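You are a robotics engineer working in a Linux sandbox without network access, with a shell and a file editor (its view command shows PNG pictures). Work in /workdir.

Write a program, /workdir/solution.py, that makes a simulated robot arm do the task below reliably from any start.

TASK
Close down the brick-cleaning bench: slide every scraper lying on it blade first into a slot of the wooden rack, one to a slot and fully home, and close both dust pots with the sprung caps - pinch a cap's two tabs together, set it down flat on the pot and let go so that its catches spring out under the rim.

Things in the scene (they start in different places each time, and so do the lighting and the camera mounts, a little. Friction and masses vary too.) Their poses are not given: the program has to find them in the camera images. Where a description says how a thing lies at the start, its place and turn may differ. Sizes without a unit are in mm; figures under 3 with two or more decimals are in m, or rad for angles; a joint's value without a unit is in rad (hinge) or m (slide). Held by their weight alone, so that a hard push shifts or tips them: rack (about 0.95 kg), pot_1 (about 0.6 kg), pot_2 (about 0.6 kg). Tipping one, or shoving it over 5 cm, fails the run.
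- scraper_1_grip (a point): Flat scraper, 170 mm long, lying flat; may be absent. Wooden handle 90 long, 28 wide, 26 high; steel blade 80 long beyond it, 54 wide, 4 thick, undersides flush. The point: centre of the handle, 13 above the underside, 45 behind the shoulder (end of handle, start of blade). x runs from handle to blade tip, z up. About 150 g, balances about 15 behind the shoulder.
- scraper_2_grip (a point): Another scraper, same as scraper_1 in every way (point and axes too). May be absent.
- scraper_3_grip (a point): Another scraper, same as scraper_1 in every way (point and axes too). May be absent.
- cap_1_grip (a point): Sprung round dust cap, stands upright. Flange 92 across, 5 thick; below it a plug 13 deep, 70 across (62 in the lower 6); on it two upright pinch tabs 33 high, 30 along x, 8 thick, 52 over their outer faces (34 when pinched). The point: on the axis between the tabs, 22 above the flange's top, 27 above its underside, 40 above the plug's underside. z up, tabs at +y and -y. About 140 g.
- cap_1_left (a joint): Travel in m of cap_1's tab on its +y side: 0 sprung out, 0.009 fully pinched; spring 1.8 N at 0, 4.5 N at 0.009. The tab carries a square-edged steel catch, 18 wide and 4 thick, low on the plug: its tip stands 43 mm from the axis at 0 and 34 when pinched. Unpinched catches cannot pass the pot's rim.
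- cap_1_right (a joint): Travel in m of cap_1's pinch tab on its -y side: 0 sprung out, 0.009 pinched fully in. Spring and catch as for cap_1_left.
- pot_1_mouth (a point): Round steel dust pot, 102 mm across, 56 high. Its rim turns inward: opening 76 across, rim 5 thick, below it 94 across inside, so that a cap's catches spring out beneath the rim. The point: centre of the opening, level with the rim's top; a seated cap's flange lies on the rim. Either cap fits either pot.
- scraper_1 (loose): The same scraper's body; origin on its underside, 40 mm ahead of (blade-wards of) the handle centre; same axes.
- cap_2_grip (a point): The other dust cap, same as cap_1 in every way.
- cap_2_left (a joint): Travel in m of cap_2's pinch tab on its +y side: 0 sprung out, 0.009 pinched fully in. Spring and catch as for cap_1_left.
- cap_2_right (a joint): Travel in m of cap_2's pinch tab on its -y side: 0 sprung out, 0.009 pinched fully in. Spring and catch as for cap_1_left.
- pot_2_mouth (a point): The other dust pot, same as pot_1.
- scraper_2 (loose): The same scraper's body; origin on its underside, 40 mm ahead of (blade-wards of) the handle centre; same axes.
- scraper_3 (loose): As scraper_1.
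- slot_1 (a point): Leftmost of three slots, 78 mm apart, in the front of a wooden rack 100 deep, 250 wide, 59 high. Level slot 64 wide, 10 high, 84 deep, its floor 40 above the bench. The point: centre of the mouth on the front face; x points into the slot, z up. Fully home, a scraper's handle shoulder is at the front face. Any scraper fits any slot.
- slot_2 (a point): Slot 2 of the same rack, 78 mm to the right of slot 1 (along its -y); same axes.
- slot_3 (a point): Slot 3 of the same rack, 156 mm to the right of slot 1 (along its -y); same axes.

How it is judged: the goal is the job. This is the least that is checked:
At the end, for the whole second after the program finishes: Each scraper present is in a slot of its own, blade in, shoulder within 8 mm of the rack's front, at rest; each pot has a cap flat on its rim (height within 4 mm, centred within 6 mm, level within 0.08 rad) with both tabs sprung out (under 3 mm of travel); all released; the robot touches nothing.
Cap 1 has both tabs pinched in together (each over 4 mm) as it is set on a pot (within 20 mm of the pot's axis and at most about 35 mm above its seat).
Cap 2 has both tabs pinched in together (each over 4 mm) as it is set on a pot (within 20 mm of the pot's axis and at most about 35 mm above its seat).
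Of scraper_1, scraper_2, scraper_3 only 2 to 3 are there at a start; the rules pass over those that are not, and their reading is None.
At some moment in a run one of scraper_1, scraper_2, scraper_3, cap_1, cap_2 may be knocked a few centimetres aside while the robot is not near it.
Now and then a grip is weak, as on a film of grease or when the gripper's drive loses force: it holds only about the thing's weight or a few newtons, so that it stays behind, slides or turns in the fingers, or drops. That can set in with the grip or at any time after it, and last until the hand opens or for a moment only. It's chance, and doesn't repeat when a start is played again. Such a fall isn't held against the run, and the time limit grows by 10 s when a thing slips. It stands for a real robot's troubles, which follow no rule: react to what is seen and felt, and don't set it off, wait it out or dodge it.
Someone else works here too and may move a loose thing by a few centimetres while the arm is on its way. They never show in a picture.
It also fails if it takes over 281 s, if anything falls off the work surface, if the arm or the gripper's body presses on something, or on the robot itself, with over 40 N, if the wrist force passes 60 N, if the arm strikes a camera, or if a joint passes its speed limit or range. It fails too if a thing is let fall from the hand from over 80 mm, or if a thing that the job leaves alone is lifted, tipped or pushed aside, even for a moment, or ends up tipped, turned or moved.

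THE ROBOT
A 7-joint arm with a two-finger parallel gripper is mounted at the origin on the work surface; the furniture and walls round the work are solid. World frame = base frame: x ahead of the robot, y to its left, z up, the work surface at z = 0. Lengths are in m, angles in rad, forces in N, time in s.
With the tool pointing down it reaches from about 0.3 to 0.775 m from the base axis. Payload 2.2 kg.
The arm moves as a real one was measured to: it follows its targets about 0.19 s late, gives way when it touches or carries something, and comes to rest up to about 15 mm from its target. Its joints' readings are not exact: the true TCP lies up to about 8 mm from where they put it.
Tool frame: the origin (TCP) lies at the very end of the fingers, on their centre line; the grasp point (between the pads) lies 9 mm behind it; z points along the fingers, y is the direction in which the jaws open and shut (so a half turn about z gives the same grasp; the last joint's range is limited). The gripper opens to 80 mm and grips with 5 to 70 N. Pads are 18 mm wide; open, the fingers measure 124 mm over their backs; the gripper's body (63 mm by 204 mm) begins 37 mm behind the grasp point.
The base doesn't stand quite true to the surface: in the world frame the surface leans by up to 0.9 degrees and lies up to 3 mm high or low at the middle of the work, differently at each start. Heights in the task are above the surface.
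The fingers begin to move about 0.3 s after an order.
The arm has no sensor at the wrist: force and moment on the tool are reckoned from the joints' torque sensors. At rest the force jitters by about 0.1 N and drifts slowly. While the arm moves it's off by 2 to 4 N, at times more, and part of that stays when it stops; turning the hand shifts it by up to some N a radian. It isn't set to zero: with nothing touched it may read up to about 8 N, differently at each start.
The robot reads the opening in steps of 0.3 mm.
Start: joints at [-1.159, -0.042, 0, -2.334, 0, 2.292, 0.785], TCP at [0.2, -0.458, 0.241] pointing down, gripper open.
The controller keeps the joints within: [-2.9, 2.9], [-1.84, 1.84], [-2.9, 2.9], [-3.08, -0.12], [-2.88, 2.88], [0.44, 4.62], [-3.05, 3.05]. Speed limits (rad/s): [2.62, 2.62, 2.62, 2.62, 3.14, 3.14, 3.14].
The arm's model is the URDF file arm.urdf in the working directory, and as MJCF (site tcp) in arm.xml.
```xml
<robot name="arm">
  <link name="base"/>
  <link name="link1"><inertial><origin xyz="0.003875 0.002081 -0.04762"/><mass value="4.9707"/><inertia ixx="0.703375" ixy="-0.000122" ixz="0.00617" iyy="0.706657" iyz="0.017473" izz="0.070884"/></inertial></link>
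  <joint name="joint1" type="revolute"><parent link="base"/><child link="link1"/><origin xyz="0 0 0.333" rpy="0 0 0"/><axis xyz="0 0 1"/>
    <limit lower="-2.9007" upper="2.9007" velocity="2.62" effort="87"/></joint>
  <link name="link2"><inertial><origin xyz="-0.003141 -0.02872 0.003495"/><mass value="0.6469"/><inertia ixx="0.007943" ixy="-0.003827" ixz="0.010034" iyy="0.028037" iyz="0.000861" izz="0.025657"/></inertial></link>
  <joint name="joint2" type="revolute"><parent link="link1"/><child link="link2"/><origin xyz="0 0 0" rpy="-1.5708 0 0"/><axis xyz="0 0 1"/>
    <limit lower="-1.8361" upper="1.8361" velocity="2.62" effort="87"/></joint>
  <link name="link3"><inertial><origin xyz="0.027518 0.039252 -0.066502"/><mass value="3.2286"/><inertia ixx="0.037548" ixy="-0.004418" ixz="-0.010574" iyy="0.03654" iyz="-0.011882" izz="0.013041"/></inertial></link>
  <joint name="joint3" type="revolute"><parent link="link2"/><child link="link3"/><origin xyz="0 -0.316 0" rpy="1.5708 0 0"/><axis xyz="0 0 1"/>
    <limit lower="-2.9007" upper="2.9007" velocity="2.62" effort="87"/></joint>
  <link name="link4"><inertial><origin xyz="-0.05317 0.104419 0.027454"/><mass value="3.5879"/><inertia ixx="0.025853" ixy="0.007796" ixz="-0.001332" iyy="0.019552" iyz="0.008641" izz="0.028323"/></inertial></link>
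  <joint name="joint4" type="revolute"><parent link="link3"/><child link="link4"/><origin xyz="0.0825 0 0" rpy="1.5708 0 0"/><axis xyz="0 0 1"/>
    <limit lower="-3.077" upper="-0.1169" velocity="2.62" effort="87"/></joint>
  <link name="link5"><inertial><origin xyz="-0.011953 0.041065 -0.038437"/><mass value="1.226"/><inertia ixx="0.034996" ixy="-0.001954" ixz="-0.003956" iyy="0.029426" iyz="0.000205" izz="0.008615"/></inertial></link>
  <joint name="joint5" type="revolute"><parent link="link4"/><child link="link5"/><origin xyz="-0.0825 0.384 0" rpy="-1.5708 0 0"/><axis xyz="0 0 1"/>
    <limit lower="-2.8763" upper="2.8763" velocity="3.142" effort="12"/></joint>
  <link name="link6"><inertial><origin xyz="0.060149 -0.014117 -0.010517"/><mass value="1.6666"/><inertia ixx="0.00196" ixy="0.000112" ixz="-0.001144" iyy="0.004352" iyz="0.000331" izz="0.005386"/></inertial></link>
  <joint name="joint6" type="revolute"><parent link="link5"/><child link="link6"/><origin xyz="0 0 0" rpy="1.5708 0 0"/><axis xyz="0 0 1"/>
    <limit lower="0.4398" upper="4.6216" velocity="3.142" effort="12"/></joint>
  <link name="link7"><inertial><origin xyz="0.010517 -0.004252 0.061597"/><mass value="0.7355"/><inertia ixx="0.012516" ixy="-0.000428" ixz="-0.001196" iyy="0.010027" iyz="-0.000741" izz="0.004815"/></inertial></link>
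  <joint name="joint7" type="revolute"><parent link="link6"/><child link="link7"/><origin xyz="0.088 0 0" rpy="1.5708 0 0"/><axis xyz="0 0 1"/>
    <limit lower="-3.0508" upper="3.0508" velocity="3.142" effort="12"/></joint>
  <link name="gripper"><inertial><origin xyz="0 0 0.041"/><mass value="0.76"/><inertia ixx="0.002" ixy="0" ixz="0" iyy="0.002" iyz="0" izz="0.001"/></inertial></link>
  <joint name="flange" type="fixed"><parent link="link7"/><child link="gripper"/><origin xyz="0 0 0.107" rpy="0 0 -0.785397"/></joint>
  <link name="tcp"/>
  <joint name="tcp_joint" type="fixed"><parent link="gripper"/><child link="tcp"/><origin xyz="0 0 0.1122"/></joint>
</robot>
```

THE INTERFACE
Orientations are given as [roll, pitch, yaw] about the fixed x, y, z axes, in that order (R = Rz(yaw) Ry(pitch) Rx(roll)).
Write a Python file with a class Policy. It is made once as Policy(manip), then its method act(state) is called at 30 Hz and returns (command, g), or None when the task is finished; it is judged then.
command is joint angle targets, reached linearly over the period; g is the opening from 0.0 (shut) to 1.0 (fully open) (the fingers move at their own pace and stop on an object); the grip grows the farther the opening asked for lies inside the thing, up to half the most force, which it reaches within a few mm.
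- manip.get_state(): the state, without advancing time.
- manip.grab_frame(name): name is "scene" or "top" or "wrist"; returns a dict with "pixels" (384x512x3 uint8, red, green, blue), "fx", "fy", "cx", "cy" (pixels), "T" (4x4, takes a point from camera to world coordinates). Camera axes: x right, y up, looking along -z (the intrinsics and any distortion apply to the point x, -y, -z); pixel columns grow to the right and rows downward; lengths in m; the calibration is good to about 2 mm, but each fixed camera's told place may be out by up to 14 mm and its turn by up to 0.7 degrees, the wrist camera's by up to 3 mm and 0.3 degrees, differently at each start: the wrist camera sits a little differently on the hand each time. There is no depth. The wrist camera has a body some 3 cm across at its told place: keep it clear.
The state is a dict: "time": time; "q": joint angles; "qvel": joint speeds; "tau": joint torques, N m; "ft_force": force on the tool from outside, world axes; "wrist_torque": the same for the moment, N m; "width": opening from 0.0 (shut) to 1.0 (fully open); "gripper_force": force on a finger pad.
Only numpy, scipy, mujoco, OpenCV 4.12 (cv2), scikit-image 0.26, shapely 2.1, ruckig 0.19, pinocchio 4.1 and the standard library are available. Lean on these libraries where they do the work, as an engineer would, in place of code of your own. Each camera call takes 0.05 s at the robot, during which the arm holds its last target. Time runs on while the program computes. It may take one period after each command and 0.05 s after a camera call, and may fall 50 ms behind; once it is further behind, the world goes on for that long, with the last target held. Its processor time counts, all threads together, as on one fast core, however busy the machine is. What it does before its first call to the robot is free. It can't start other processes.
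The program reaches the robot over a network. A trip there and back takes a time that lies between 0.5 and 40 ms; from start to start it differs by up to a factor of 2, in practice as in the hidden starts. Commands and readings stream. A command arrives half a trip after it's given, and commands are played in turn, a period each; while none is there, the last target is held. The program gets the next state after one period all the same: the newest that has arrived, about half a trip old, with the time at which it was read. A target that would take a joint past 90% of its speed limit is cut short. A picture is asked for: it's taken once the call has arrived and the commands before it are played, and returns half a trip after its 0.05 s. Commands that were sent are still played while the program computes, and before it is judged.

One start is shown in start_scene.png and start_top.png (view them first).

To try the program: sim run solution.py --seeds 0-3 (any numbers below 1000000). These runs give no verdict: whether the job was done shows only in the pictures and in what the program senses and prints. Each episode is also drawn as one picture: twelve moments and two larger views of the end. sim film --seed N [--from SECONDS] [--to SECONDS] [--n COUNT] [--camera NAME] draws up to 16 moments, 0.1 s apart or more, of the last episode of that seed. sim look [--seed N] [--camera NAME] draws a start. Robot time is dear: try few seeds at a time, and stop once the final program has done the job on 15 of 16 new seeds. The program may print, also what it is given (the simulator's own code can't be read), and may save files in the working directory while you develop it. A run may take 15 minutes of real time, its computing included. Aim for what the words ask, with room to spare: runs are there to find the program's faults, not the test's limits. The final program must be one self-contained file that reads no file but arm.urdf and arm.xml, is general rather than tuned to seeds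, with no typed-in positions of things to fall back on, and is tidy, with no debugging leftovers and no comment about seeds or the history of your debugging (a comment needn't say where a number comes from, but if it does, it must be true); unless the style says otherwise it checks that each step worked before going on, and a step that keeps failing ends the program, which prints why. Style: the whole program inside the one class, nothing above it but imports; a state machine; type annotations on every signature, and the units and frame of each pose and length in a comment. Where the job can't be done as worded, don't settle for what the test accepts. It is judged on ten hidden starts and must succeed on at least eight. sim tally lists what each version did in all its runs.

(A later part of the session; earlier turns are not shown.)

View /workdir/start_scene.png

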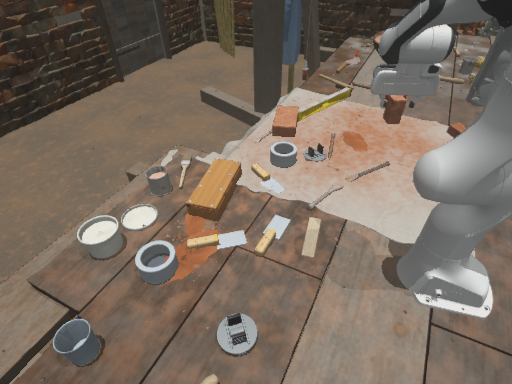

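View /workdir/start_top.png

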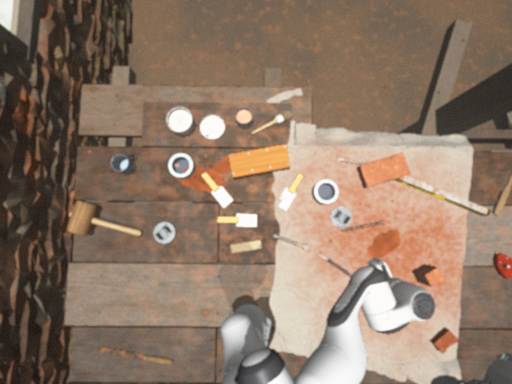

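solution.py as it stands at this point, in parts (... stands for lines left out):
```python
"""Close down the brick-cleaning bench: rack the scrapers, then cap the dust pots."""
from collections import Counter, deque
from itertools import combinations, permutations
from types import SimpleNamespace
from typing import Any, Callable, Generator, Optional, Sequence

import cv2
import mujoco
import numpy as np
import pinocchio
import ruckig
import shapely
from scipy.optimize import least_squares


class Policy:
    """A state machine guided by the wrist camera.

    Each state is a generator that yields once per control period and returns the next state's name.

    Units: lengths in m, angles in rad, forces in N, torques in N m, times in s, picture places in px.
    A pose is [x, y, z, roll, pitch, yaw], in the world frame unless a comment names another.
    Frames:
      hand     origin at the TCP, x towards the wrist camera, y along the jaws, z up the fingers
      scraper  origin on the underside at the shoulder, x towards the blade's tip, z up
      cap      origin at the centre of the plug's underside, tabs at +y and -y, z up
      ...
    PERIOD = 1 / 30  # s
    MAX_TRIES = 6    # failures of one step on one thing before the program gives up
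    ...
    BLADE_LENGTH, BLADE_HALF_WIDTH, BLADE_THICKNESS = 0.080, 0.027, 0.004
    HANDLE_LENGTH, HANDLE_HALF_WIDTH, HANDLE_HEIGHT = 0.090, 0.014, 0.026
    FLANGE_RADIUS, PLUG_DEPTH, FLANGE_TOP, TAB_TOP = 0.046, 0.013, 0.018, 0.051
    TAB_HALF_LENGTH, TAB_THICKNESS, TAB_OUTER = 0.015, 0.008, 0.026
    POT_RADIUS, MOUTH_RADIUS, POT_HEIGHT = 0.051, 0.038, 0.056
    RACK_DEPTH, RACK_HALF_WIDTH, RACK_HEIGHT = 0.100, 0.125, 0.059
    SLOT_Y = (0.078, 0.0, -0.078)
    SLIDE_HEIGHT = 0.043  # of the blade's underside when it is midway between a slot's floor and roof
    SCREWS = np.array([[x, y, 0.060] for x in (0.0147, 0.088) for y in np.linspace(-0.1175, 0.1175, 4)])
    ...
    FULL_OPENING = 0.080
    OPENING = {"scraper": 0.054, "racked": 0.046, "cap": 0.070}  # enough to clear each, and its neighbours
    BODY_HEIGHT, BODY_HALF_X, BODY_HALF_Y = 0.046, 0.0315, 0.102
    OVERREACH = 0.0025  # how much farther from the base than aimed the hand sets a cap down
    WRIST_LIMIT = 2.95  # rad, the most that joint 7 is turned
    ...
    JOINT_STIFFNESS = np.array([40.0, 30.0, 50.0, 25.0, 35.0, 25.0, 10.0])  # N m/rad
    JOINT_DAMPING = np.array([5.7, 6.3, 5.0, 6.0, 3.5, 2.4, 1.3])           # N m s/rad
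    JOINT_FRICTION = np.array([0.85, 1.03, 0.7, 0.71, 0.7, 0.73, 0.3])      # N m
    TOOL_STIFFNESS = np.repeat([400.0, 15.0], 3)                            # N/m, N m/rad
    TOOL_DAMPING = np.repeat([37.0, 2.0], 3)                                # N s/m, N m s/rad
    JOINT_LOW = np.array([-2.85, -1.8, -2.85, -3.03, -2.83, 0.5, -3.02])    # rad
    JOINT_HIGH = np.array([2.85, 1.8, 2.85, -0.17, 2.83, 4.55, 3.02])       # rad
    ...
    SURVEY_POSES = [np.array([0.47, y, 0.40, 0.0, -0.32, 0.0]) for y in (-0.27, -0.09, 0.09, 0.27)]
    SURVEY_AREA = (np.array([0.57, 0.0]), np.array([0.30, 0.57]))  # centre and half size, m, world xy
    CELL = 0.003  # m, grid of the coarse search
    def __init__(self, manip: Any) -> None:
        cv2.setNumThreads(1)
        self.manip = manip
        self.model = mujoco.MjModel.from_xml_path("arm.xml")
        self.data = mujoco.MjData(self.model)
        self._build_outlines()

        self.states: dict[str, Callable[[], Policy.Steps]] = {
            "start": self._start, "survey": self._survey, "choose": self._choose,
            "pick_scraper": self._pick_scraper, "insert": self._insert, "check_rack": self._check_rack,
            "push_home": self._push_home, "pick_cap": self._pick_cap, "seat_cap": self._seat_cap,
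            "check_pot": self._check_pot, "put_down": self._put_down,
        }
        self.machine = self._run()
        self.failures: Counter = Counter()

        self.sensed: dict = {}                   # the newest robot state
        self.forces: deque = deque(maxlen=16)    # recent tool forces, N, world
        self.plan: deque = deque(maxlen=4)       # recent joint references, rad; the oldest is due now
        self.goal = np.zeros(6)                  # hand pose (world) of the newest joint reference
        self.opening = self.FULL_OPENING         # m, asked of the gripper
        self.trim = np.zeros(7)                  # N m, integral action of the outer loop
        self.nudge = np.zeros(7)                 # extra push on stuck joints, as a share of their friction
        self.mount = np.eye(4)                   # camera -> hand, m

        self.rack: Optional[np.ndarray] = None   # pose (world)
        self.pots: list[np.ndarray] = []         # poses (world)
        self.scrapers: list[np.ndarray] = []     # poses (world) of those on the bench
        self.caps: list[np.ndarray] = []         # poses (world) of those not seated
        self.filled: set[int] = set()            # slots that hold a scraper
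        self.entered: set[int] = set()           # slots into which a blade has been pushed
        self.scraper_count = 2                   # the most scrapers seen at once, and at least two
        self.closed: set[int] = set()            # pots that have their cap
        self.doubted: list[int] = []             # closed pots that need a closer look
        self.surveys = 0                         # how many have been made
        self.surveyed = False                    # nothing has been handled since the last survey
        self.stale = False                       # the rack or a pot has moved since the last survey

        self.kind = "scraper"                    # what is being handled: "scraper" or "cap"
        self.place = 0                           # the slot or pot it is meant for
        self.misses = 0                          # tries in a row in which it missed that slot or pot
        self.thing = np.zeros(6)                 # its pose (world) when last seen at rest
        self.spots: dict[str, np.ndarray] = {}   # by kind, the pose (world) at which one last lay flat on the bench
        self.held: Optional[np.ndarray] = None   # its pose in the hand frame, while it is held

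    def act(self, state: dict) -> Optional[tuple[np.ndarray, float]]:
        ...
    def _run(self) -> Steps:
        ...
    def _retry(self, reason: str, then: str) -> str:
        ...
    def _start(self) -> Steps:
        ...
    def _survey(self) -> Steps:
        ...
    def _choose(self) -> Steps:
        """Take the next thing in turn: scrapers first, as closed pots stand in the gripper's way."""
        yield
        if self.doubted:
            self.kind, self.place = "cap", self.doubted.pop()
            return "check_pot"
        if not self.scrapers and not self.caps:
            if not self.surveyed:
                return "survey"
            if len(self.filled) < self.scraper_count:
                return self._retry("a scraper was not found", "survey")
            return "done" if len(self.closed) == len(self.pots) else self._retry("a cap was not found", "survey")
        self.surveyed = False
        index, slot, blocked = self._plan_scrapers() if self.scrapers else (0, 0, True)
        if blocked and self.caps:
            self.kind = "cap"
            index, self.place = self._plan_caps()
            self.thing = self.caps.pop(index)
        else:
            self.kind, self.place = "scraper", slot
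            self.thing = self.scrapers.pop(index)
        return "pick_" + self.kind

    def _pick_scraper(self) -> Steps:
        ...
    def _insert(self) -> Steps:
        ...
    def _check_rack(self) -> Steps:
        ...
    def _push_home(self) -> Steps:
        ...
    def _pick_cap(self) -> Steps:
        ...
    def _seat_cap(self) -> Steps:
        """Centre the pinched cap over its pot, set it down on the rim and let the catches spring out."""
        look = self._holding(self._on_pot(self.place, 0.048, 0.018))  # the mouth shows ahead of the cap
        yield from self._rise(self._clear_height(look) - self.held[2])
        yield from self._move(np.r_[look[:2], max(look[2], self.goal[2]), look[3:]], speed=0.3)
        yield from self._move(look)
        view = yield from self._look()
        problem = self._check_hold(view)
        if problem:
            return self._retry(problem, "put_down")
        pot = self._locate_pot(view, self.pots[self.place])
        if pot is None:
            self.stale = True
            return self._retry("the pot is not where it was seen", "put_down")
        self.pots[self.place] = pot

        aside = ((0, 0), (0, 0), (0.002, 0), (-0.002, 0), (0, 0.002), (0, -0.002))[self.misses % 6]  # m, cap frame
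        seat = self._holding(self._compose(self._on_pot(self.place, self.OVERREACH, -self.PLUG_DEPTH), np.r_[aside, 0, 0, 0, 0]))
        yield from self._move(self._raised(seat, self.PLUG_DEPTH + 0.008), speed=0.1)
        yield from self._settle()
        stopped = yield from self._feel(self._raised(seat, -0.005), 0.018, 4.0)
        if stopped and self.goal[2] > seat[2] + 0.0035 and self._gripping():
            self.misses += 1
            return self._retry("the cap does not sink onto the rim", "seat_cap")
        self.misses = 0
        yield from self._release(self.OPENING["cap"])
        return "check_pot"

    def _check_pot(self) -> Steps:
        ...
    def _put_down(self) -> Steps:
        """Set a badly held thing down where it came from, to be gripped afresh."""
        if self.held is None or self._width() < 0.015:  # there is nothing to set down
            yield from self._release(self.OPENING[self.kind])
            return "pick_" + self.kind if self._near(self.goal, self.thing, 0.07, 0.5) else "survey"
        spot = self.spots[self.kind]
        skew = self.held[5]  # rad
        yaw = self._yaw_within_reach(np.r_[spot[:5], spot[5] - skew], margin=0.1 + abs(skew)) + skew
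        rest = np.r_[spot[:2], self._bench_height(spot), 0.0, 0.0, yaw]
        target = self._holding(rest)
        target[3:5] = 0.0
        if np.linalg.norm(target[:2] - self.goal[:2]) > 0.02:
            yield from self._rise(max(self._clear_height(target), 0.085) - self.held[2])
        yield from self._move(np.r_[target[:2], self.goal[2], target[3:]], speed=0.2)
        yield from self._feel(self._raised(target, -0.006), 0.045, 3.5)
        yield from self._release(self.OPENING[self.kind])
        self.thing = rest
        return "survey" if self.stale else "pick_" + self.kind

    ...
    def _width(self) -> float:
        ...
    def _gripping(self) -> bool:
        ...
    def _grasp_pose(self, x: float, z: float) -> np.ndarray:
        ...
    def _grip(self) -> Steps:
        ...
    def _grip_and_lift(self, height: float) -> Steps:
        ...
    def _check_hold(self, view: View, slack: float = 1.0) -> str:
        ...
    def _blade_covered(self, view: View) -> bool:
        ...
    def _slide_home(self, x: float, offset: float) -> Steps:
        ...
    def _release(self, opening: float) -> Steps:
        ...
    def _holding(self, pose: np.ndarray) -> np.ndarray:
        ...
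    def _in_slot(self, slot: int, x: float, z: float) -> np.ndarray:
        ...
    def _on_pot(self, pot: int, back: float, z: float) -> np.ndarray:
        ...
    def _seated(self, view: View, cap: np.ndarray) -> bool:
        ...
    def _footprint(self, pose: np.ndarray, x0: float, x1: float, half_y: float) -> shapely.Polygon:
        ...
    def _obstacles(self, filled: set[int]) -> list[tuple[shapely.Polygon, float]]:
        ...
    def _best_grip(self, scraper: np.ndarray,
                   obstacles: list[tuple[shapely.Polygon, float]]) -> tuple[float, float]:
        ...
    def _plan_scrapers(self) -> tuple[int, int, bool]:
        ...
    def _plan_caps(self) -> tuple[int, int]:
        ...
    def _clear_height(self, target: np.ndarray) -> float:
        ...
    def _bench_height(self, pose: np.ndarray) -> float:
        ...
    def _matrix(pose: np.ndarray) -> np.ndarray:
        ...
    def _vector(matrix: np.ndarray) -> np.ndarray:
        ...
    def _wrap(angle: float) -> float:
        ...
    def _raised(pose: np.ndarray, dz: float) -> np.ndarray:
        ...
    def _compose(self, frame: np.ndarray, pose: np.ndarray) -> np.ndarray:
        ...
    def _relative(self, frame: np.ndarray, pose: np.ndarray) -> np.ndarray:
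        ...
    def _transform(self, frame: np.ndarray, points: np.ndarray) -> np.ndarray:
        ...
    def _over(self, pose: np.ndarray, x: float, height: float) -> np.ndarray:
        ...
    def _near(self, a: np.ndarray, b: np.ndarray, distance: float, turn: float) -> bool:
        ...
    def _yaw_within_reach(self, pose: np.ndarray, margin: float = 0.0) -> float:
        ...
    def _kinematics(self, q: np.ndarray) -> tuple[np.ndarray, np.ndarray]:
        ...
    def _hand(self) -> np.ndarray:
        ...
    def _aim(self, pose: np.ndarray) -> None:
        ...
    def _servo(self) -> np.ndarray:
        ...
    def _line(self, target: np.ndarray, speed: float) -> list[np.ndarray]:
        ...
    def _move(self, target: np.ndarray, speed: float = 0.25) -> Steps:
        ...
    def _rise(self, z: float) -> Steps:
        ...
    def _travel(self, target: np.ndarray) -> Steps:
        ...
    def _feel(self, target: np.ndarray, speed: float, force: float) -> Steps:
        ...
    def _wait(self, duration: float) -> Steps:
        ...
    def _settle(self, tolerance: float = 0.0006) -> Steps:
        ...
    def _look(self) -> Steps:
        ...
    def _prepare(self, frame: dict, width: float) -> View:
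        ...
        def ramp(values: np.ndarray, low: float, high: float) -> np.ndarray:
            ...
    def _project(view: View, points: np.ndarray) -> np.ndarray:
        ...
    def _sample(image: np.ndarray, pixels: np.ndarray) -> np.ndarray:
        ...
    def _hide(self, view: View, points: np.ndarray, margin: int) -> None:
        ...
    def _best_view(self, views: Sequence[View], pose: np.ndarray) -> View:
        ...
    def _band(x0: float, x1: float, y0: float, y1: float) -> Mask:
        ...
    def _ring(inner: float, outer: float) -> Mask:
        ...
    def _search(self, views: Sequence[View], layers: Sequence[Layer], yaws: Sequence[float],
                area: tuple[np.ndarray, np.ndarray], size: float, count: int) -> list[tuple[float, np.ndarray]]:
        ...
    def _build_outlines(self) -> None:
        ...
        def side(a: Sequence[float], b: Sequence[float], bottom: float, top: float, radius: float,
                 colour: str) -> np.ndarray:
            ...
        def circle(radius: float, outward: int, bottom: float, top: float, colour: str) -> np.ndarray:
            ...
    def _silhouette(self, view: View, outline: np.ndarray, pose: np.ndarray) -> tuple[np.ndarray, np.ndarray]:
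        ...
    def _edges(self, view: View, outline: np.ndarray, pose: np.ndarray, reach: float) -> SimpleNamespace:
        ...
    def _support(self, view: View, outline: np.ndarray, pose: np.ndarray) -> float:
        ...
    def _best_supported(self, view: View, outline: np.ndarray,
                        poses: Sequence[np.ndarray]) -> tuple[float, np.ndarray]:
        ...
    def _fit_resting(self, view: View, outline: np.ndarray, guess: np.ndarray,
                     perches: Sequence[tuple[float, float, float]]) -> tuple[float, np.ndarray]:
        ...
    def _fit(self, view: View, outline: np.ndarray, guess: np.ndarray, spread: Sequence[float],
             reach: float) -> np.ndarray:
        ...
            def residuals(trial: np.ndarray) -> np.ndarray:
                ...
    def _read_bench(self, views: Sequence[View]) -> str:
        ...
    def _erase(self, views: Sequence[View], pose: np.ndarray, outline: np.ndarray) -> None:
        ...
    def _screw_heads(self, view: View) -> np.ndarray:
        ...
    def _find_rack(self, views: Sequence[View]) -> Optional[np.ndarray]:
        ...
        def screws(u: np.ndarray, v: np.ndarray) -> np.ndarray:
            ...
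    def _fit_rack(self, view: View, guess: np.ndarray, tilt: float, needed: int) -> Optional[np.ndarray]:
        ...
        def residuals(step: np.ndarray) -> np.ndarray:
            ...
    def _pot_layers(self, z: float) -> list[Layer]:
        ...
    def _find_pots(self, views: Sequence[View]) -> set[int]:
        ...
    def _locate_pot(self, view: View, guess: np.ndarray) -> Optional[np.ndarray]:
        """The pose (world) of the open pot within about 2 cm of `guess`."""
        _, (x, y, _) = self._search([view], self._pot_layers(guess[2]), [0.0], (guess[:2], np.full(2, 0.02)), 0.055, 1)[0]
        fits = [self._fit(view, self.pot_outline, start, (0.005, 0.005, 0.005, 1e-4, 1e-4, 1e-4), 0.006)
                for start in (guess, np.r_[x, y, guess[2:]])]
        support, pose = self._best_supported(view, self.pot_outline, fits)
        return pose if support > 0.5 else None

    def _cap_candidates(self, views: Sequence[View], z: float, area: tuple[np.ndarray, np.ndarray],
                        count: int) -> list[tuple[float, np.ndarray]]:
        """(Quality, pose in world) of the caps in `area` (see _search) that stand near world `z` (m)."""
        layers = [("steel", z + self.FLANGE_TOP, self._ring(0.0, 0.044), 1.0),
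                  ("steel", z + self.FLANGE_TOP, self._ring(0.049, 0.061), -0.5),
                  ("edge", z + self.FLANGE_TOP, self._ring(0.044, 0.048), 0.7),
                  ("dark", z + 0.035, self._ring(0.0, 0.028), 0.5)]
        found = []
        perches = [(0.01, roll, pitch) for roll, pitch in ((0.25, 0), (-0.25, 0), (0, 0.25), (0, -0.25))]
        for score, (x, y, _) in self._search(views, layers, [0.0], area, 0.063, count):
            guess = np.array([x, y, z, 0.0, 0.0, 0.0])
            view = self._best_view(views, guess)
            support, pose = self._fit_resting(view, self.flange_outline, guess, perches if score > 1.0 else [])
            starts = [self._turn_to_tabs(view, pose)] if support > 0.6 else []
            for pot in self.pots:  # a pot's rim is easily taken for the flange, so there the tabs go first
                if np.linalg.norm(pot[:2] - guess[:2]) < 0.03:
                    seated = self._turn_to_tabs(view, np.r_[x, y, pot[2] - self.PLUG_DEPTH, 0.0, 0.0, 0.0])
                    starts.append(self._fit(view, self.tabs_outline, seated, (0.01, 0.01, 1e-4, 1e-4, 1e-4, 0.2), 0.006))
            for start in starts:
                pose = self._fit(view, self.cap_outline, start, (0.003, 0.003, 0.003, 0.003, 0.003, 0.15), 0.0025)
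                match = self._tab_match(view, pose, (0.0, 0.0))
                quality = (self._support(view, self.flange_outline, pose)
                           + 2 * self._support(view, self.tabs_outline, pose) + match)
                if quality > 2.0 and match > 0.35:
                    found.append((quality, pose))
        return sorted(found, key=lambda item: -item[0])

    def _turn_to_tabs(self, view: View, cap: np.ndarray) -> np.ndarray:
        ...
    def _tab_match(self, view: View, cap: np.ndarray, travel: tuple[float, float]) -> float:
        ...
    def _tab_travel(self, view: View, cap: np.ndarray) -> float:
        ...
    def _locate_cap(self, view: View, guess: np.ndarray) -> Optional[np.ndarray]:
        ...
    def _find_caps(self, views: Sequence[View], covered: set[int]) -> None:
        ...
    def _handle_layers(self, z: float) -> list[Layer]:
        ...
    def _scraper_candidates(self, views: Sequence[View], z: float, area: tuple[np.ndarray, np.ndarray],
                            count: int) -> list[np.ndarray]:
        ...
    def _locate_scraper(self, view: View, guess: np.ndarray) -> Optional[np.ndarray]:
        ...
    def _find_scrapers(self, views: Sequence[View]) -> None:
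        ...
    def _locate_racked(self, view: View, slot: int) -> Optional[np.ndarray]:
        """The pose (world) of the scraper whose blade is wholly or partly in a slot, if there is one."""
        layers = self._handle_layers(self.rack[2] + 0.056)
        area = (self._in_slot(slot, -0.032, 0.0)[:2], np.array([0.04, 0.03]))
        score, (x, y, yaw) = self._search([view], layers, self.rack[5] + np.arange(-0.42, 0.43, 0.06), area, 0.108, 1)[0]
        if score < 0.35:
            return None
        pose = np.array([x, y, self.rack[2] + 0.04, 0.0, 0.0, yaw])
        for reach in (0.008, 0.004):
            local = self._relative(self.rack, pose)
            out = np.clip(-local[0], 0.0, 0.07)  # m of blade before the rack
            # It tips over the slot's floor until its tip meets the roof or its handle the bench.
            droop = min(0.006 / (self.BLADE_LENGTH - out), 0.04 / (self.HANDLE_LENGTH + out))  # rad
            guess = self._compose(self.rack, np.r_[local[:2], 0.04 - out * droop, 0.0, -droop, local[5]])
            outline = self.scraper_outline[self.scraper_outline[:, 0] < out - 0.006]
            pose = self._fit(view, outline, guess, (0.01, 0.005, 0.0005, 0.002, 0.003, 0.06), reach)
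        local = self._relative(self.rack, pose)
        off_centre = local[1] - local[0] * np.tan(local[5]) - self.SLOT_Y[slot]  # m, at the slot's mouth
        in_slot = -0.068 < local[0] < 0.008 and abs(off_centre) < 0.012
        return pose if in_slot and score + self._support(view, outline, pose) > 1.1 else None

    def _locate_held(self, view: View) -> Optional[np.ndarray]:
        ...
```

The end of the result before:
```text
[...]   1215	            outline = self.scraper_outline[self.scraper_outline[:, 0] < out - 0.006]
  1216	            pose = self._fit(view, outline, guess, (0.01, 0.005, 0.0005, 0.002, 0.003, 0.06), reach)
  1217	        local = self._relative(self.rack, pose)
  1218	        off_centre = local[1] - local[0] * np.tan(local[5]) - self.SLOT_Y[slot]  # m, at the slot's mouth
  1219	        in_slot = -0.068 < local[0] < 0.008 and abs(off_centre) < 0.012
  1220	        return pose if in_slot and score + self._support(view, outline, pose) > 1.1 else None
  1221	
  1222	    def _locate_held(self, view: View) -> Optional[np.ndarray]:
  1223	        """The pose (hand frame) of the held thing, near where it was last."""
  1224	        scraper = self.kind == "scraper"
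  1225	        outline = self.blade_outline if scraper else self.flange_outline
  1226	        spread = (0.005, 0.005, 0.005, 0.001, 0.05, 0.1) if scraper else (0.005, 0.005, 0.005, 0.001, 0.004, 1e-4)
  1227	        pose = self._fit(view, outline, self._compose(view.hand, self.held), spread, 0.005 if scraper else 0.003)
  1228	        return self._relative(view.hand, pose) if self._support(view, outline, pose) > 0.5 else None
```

```bash
cd /workdir && cat > /tmp/e.py <<'EOF'
exec(open('dev/ed.py').read())
rep('''"""Close down the brick-cleaning bench: rack the scrapers, then cap the dust pots."""
from collections''','''from collections''')
rep('''    """A state machine guided by the wrist camera.

    Each state is a generator that yields once per control period and returns the next state's name.
''','''    """Close down the brick-cleaning bench: rack the scrapers, then cap the dust pots.

    A state machine guided by the wrist camera. Each state is a generator that yields once per control
    period and returns the next state's name.
''')
rep('''        seat = self._holding(self._compose(self._on_pot(self.place, self.OVERREACH, -self.PLUG_DEPTH), np.r_[aside, 0, 0, 0, 0]))
''','''        seated = self._on_pot(self.place, self.OVERREACH, -self.PLUG_DEPTH)
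        seat = self._holding(self._compose(seated, np.r_[aside, 0, 0, 0, 0]))
''')
rep('''        _, (x, y, _) = self._search([view], self._pot_layers(guess[2]), [0.0], (guess[:2], np.full(2, 0.02)), 0.055, 1)[0]
''','''        area = (guess[:2], np.full(2, 0.02))
        _, (x, y, _) = self._search([view], self._pot_layers(guess[2]), [0.0], area, 0.055, 1)[0]
''')
rep('''                    starts.append(self._fit(view, self.tabs_outline, seated, (0.01, 0.01, 1e-4, 1e-4, 1e-4, 0.2), 0.006))
''','''                    spread = (0.01, 0.01, 1e-4, 1e-4, 1e-4, 0.2)
                    starts.append(self._fit(view, self.tabs_outline, seated, spread, 0.006))
''')
rep('''        score, (x, y, yaw) = self._search([view], layers, self.rack[5] + np.arange(-0.42, 0.43, 0.06), area, 0.108, 1)[0]
''','''        yaws = self.rack[5] + np.arange(-0.42, 0.43, 0.06)
        score, (x, y, yaw) = self._search([view], layers, yaws, area, 0.108, 1)[0]
''')
rep('''        self.surveyed = False
        index, slot''','''        self.surveyed, self.misses = False, 0
        index, slot''')
rep('''            return "pick_" + self.kind if self._near(self.goal, self.thing, 0.07, 0.5) else "survey"
''','''            stayed = self._near(self.goal, self.thing, 0.07, 0.5)
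            return "pick_" + self.kind if stayed and not self.stale else "survey"
''')
EOF
python /tmp/e.py && awk 'length>120{print FILENAME": "FNR}' solution.py; python -m pyflakes solution.py 2>&1 | head; python - <<'EOF'
import ast
t=ast.parse(open('/workdir/solution.py').read())
print([type(n).__name__ for n in t.body])
for n in ast.walk(t):
    if isinstance(n,ast.FunctionDef):
        if n.returns is None or any(a.annotation is None and a.arg!='self' for a in n.args.args): print('unannotated',n.name)
EOF
grep -n -i "seed\|debug\|print(" solution.py; python dev/off.py 2>&1 | tail -15
```

```bash
cd /workdir && sim run solution.py --seeds 100-103
```

```text
['ImportFrom', 'ImportFrom', 'ImportFrom', 'ImportFrom', 'Import', 'Import', 'Import', 'Import', 'Import', 'Import', 'ImportFrom', 'ClassDef']
139:            print(f"Done: {len(self.filled)} scrapers racked and {len(self.closed)} pots closed.")
148:            print(f"Giving up at {self.sensed['time']:.0f} s: {reason} ({self.MAX_TRIES} times).")
150:        print(f"Recovering at {self.sensed['time']:.0f} s: {reason}.")
489:    def _footprint(self, pose: np.ndarray, x0: float, x1: float, half_y: float) -> shapely.Polygon:
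496:        things = [(self._footprint(self.rack, 0.0, self.RACK_DEPTH, self.RACK_HALF_WIDTH), self.RACK_HEIGHT)]
499:                things.append((self._footprint(self._in_slot(slot, 0.0, 0.0), x, 0.0, 0.018), top))
504:            things.append((self._footprint(cap, -0.015, 0.015, self.TAB_OUTER), self.TAB_TOP))
514:            body = self._footprint(scraper, -grip - self.BODY_HALF_X, -grip + self.BODY_HALF_X, self.BODY_HALF_Y)
523:        lanes = {slot: self._footprint(self._in_slot(slot, 0.0, 0.0), -0.19, -0.005, 0.04) for slot in free}
data/close_20898271.pkl  2.58 [ 0.6366  0.0253  0.0007 -0.0057  0.0036  0.1867] 2 2 3 set() [58.2, 51.5, -2.6, -2.3, -5.2, 3.3, -1.3]
data/survey_20956723.pkl  2.43 [ 0.626  -0.0025  0.0026 -0.001  -0.0061 -0.1625] 2 2 3 set() [50.5, 57.7, -6.3, -0.7, 3.1, 6.0, -2.5]
data/survey_20957344.pkl  2.31 [ 0.617   0.12    0.0044  0.0051 -0.0066 -0.1056] 2 2 2 set() [57.8, 52.8, -2.4, -2.0, -1.1, 0.8]
data/survey_20958561.pkl  2.59 [ 0.6173  0.0685  0.0034 -0.0022 -0.0105  0.0382] 2 2 3 set() [53.3, 58.1, -3.1, -6.1, -4.4, 8.6, -1.6]
data/survey_20958608.pkl  2.81 [ 0.6261  0.0368  0.0017 -0.0073 -0.0011  0.1617] 2 2 3 set() [57.6, 53.0, -3.0, -7.5, -1.1, -4.8, -9.7]
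data/survey_20982177.pkl  2.43 [ 0.6657 -0.0241  0.006  -0.0029 -0.0009 -0.0448] 2 2 3 set() [57.8, 53.8, -6.9, -3.0, 3.6, 3.1, 1.5]
data/survey_20988569.pkl  2.61 [ 0.6194 -0.0119  0.006  -0.0005 -0.0069 -0.1043] 2 2 2 set() [57.9, 52.1, -4.1, -0.7, 4.7, 2.0]
data/survey_21001278.pkl  2.37 [ 0.6509 -0.0476  0.0032 -0.0079 -0.0022  0.1183] 2 2 2 set() [55.2, 57.6, -0.5, -5.5, -0.2, 0.6]
data/survey_21001420.pkl  2.42 [ 0.65    0.0428  0.0007 -0.0071 -0.0028  0.1186] 2 2 2 set() [55.8, 57.7, -7.6, -1.5, 2.4, 3.3]
data/survey_21005034.pkl  2.43 [ 0.5676  0.0243  0.001  -0.0004 -0.0018 -0.1335] 2 2 3 set() [52.0, 58.5, -0.8, -4.0, 2.4, 1.5, -4.4]
data/survey_21015642.pkl  2.27 [ 0.6509 -0.0697  0.0014 -0.0113 -0.0082 -0.184 ] 2 2 2 set() [53.7, 57.9, 0.1, -5.2, 2.6, 1.7]
```

```text
seed 100: ran (131.91 s, 6.64 s of it while the program computed)
  peaks (forces smoothed over 0.04 s; joint_speed as a share of its limit): {'wrist_N': 6.64, 'joint_speed': 0.55}; upsets: ['cap_2 knocked at 8.1 s']
  printed:
    Done: 3 scrapers racked and 2 pots closed.
seed 101: ran (108.29 s, 6.98 s of it while the program computed)
  peaks (forces smoothed over 0.04 s; joint_speed as a share of its limit): {'wrist_N': 7.61, 'joint_speed': 0.65}; upsets: ['scraper_2 knocked at 30.4 s']
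  printed:
    Done: 2 scrapers racked and 2 pots closed.
seed 102: ran (73.89 s, 10.01 s of it while the program computed)
  peaks (forces smoothed over 0.04 s; joint_speed as a share of its limit): {'wrist_N': 7.42, 'joint_speed': 0.55}; upsets: ['scraper_1 was moved 26 mm at 10.5 s', 'scraper_3 knocked at 10.8 s']
  printed:
    Recovering at 43 s: the hand met something above the scraper.
    Recovering at 49 s: the hand met something above the scraper.
    Recovering at 55 s: the hand met something above the scraper.
    Recovering at 61 s: the hand met something above the scraper.
    Recovering at 67 s: the hand met something above the scraper.
    Giving up at 73 s: the hand met something above the scraper (6 times).
seed 103: ran (103.55 s, 7.14 s of it while the program computed)
  peaks (forces smoothed over 0.04 s; joint_speed as a share of its limit): {'wrist_N': 8.47, 'joint_speed': 0.47}; upsets: ['rack was moved 18 mm at 12.7 s', 'cap_1 knocked at 23.4 s']
  printed:
    Done: 2 scrapers racked and 2 pots closed.
seed 100 drawn, picture: /workdir/pics/film_32_100.png
seed 101 drawn, picture: /workdir/pics/film_32_101.png
seed 102 drawn, picture: /workdir/pics/film_32_102.png
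seed 103 drawn, picture: /workdir/pics/film_32_103.png
4 run
```

View /workdir/pics/film_32_102.png

View /workdir/pics/film_32_103.png

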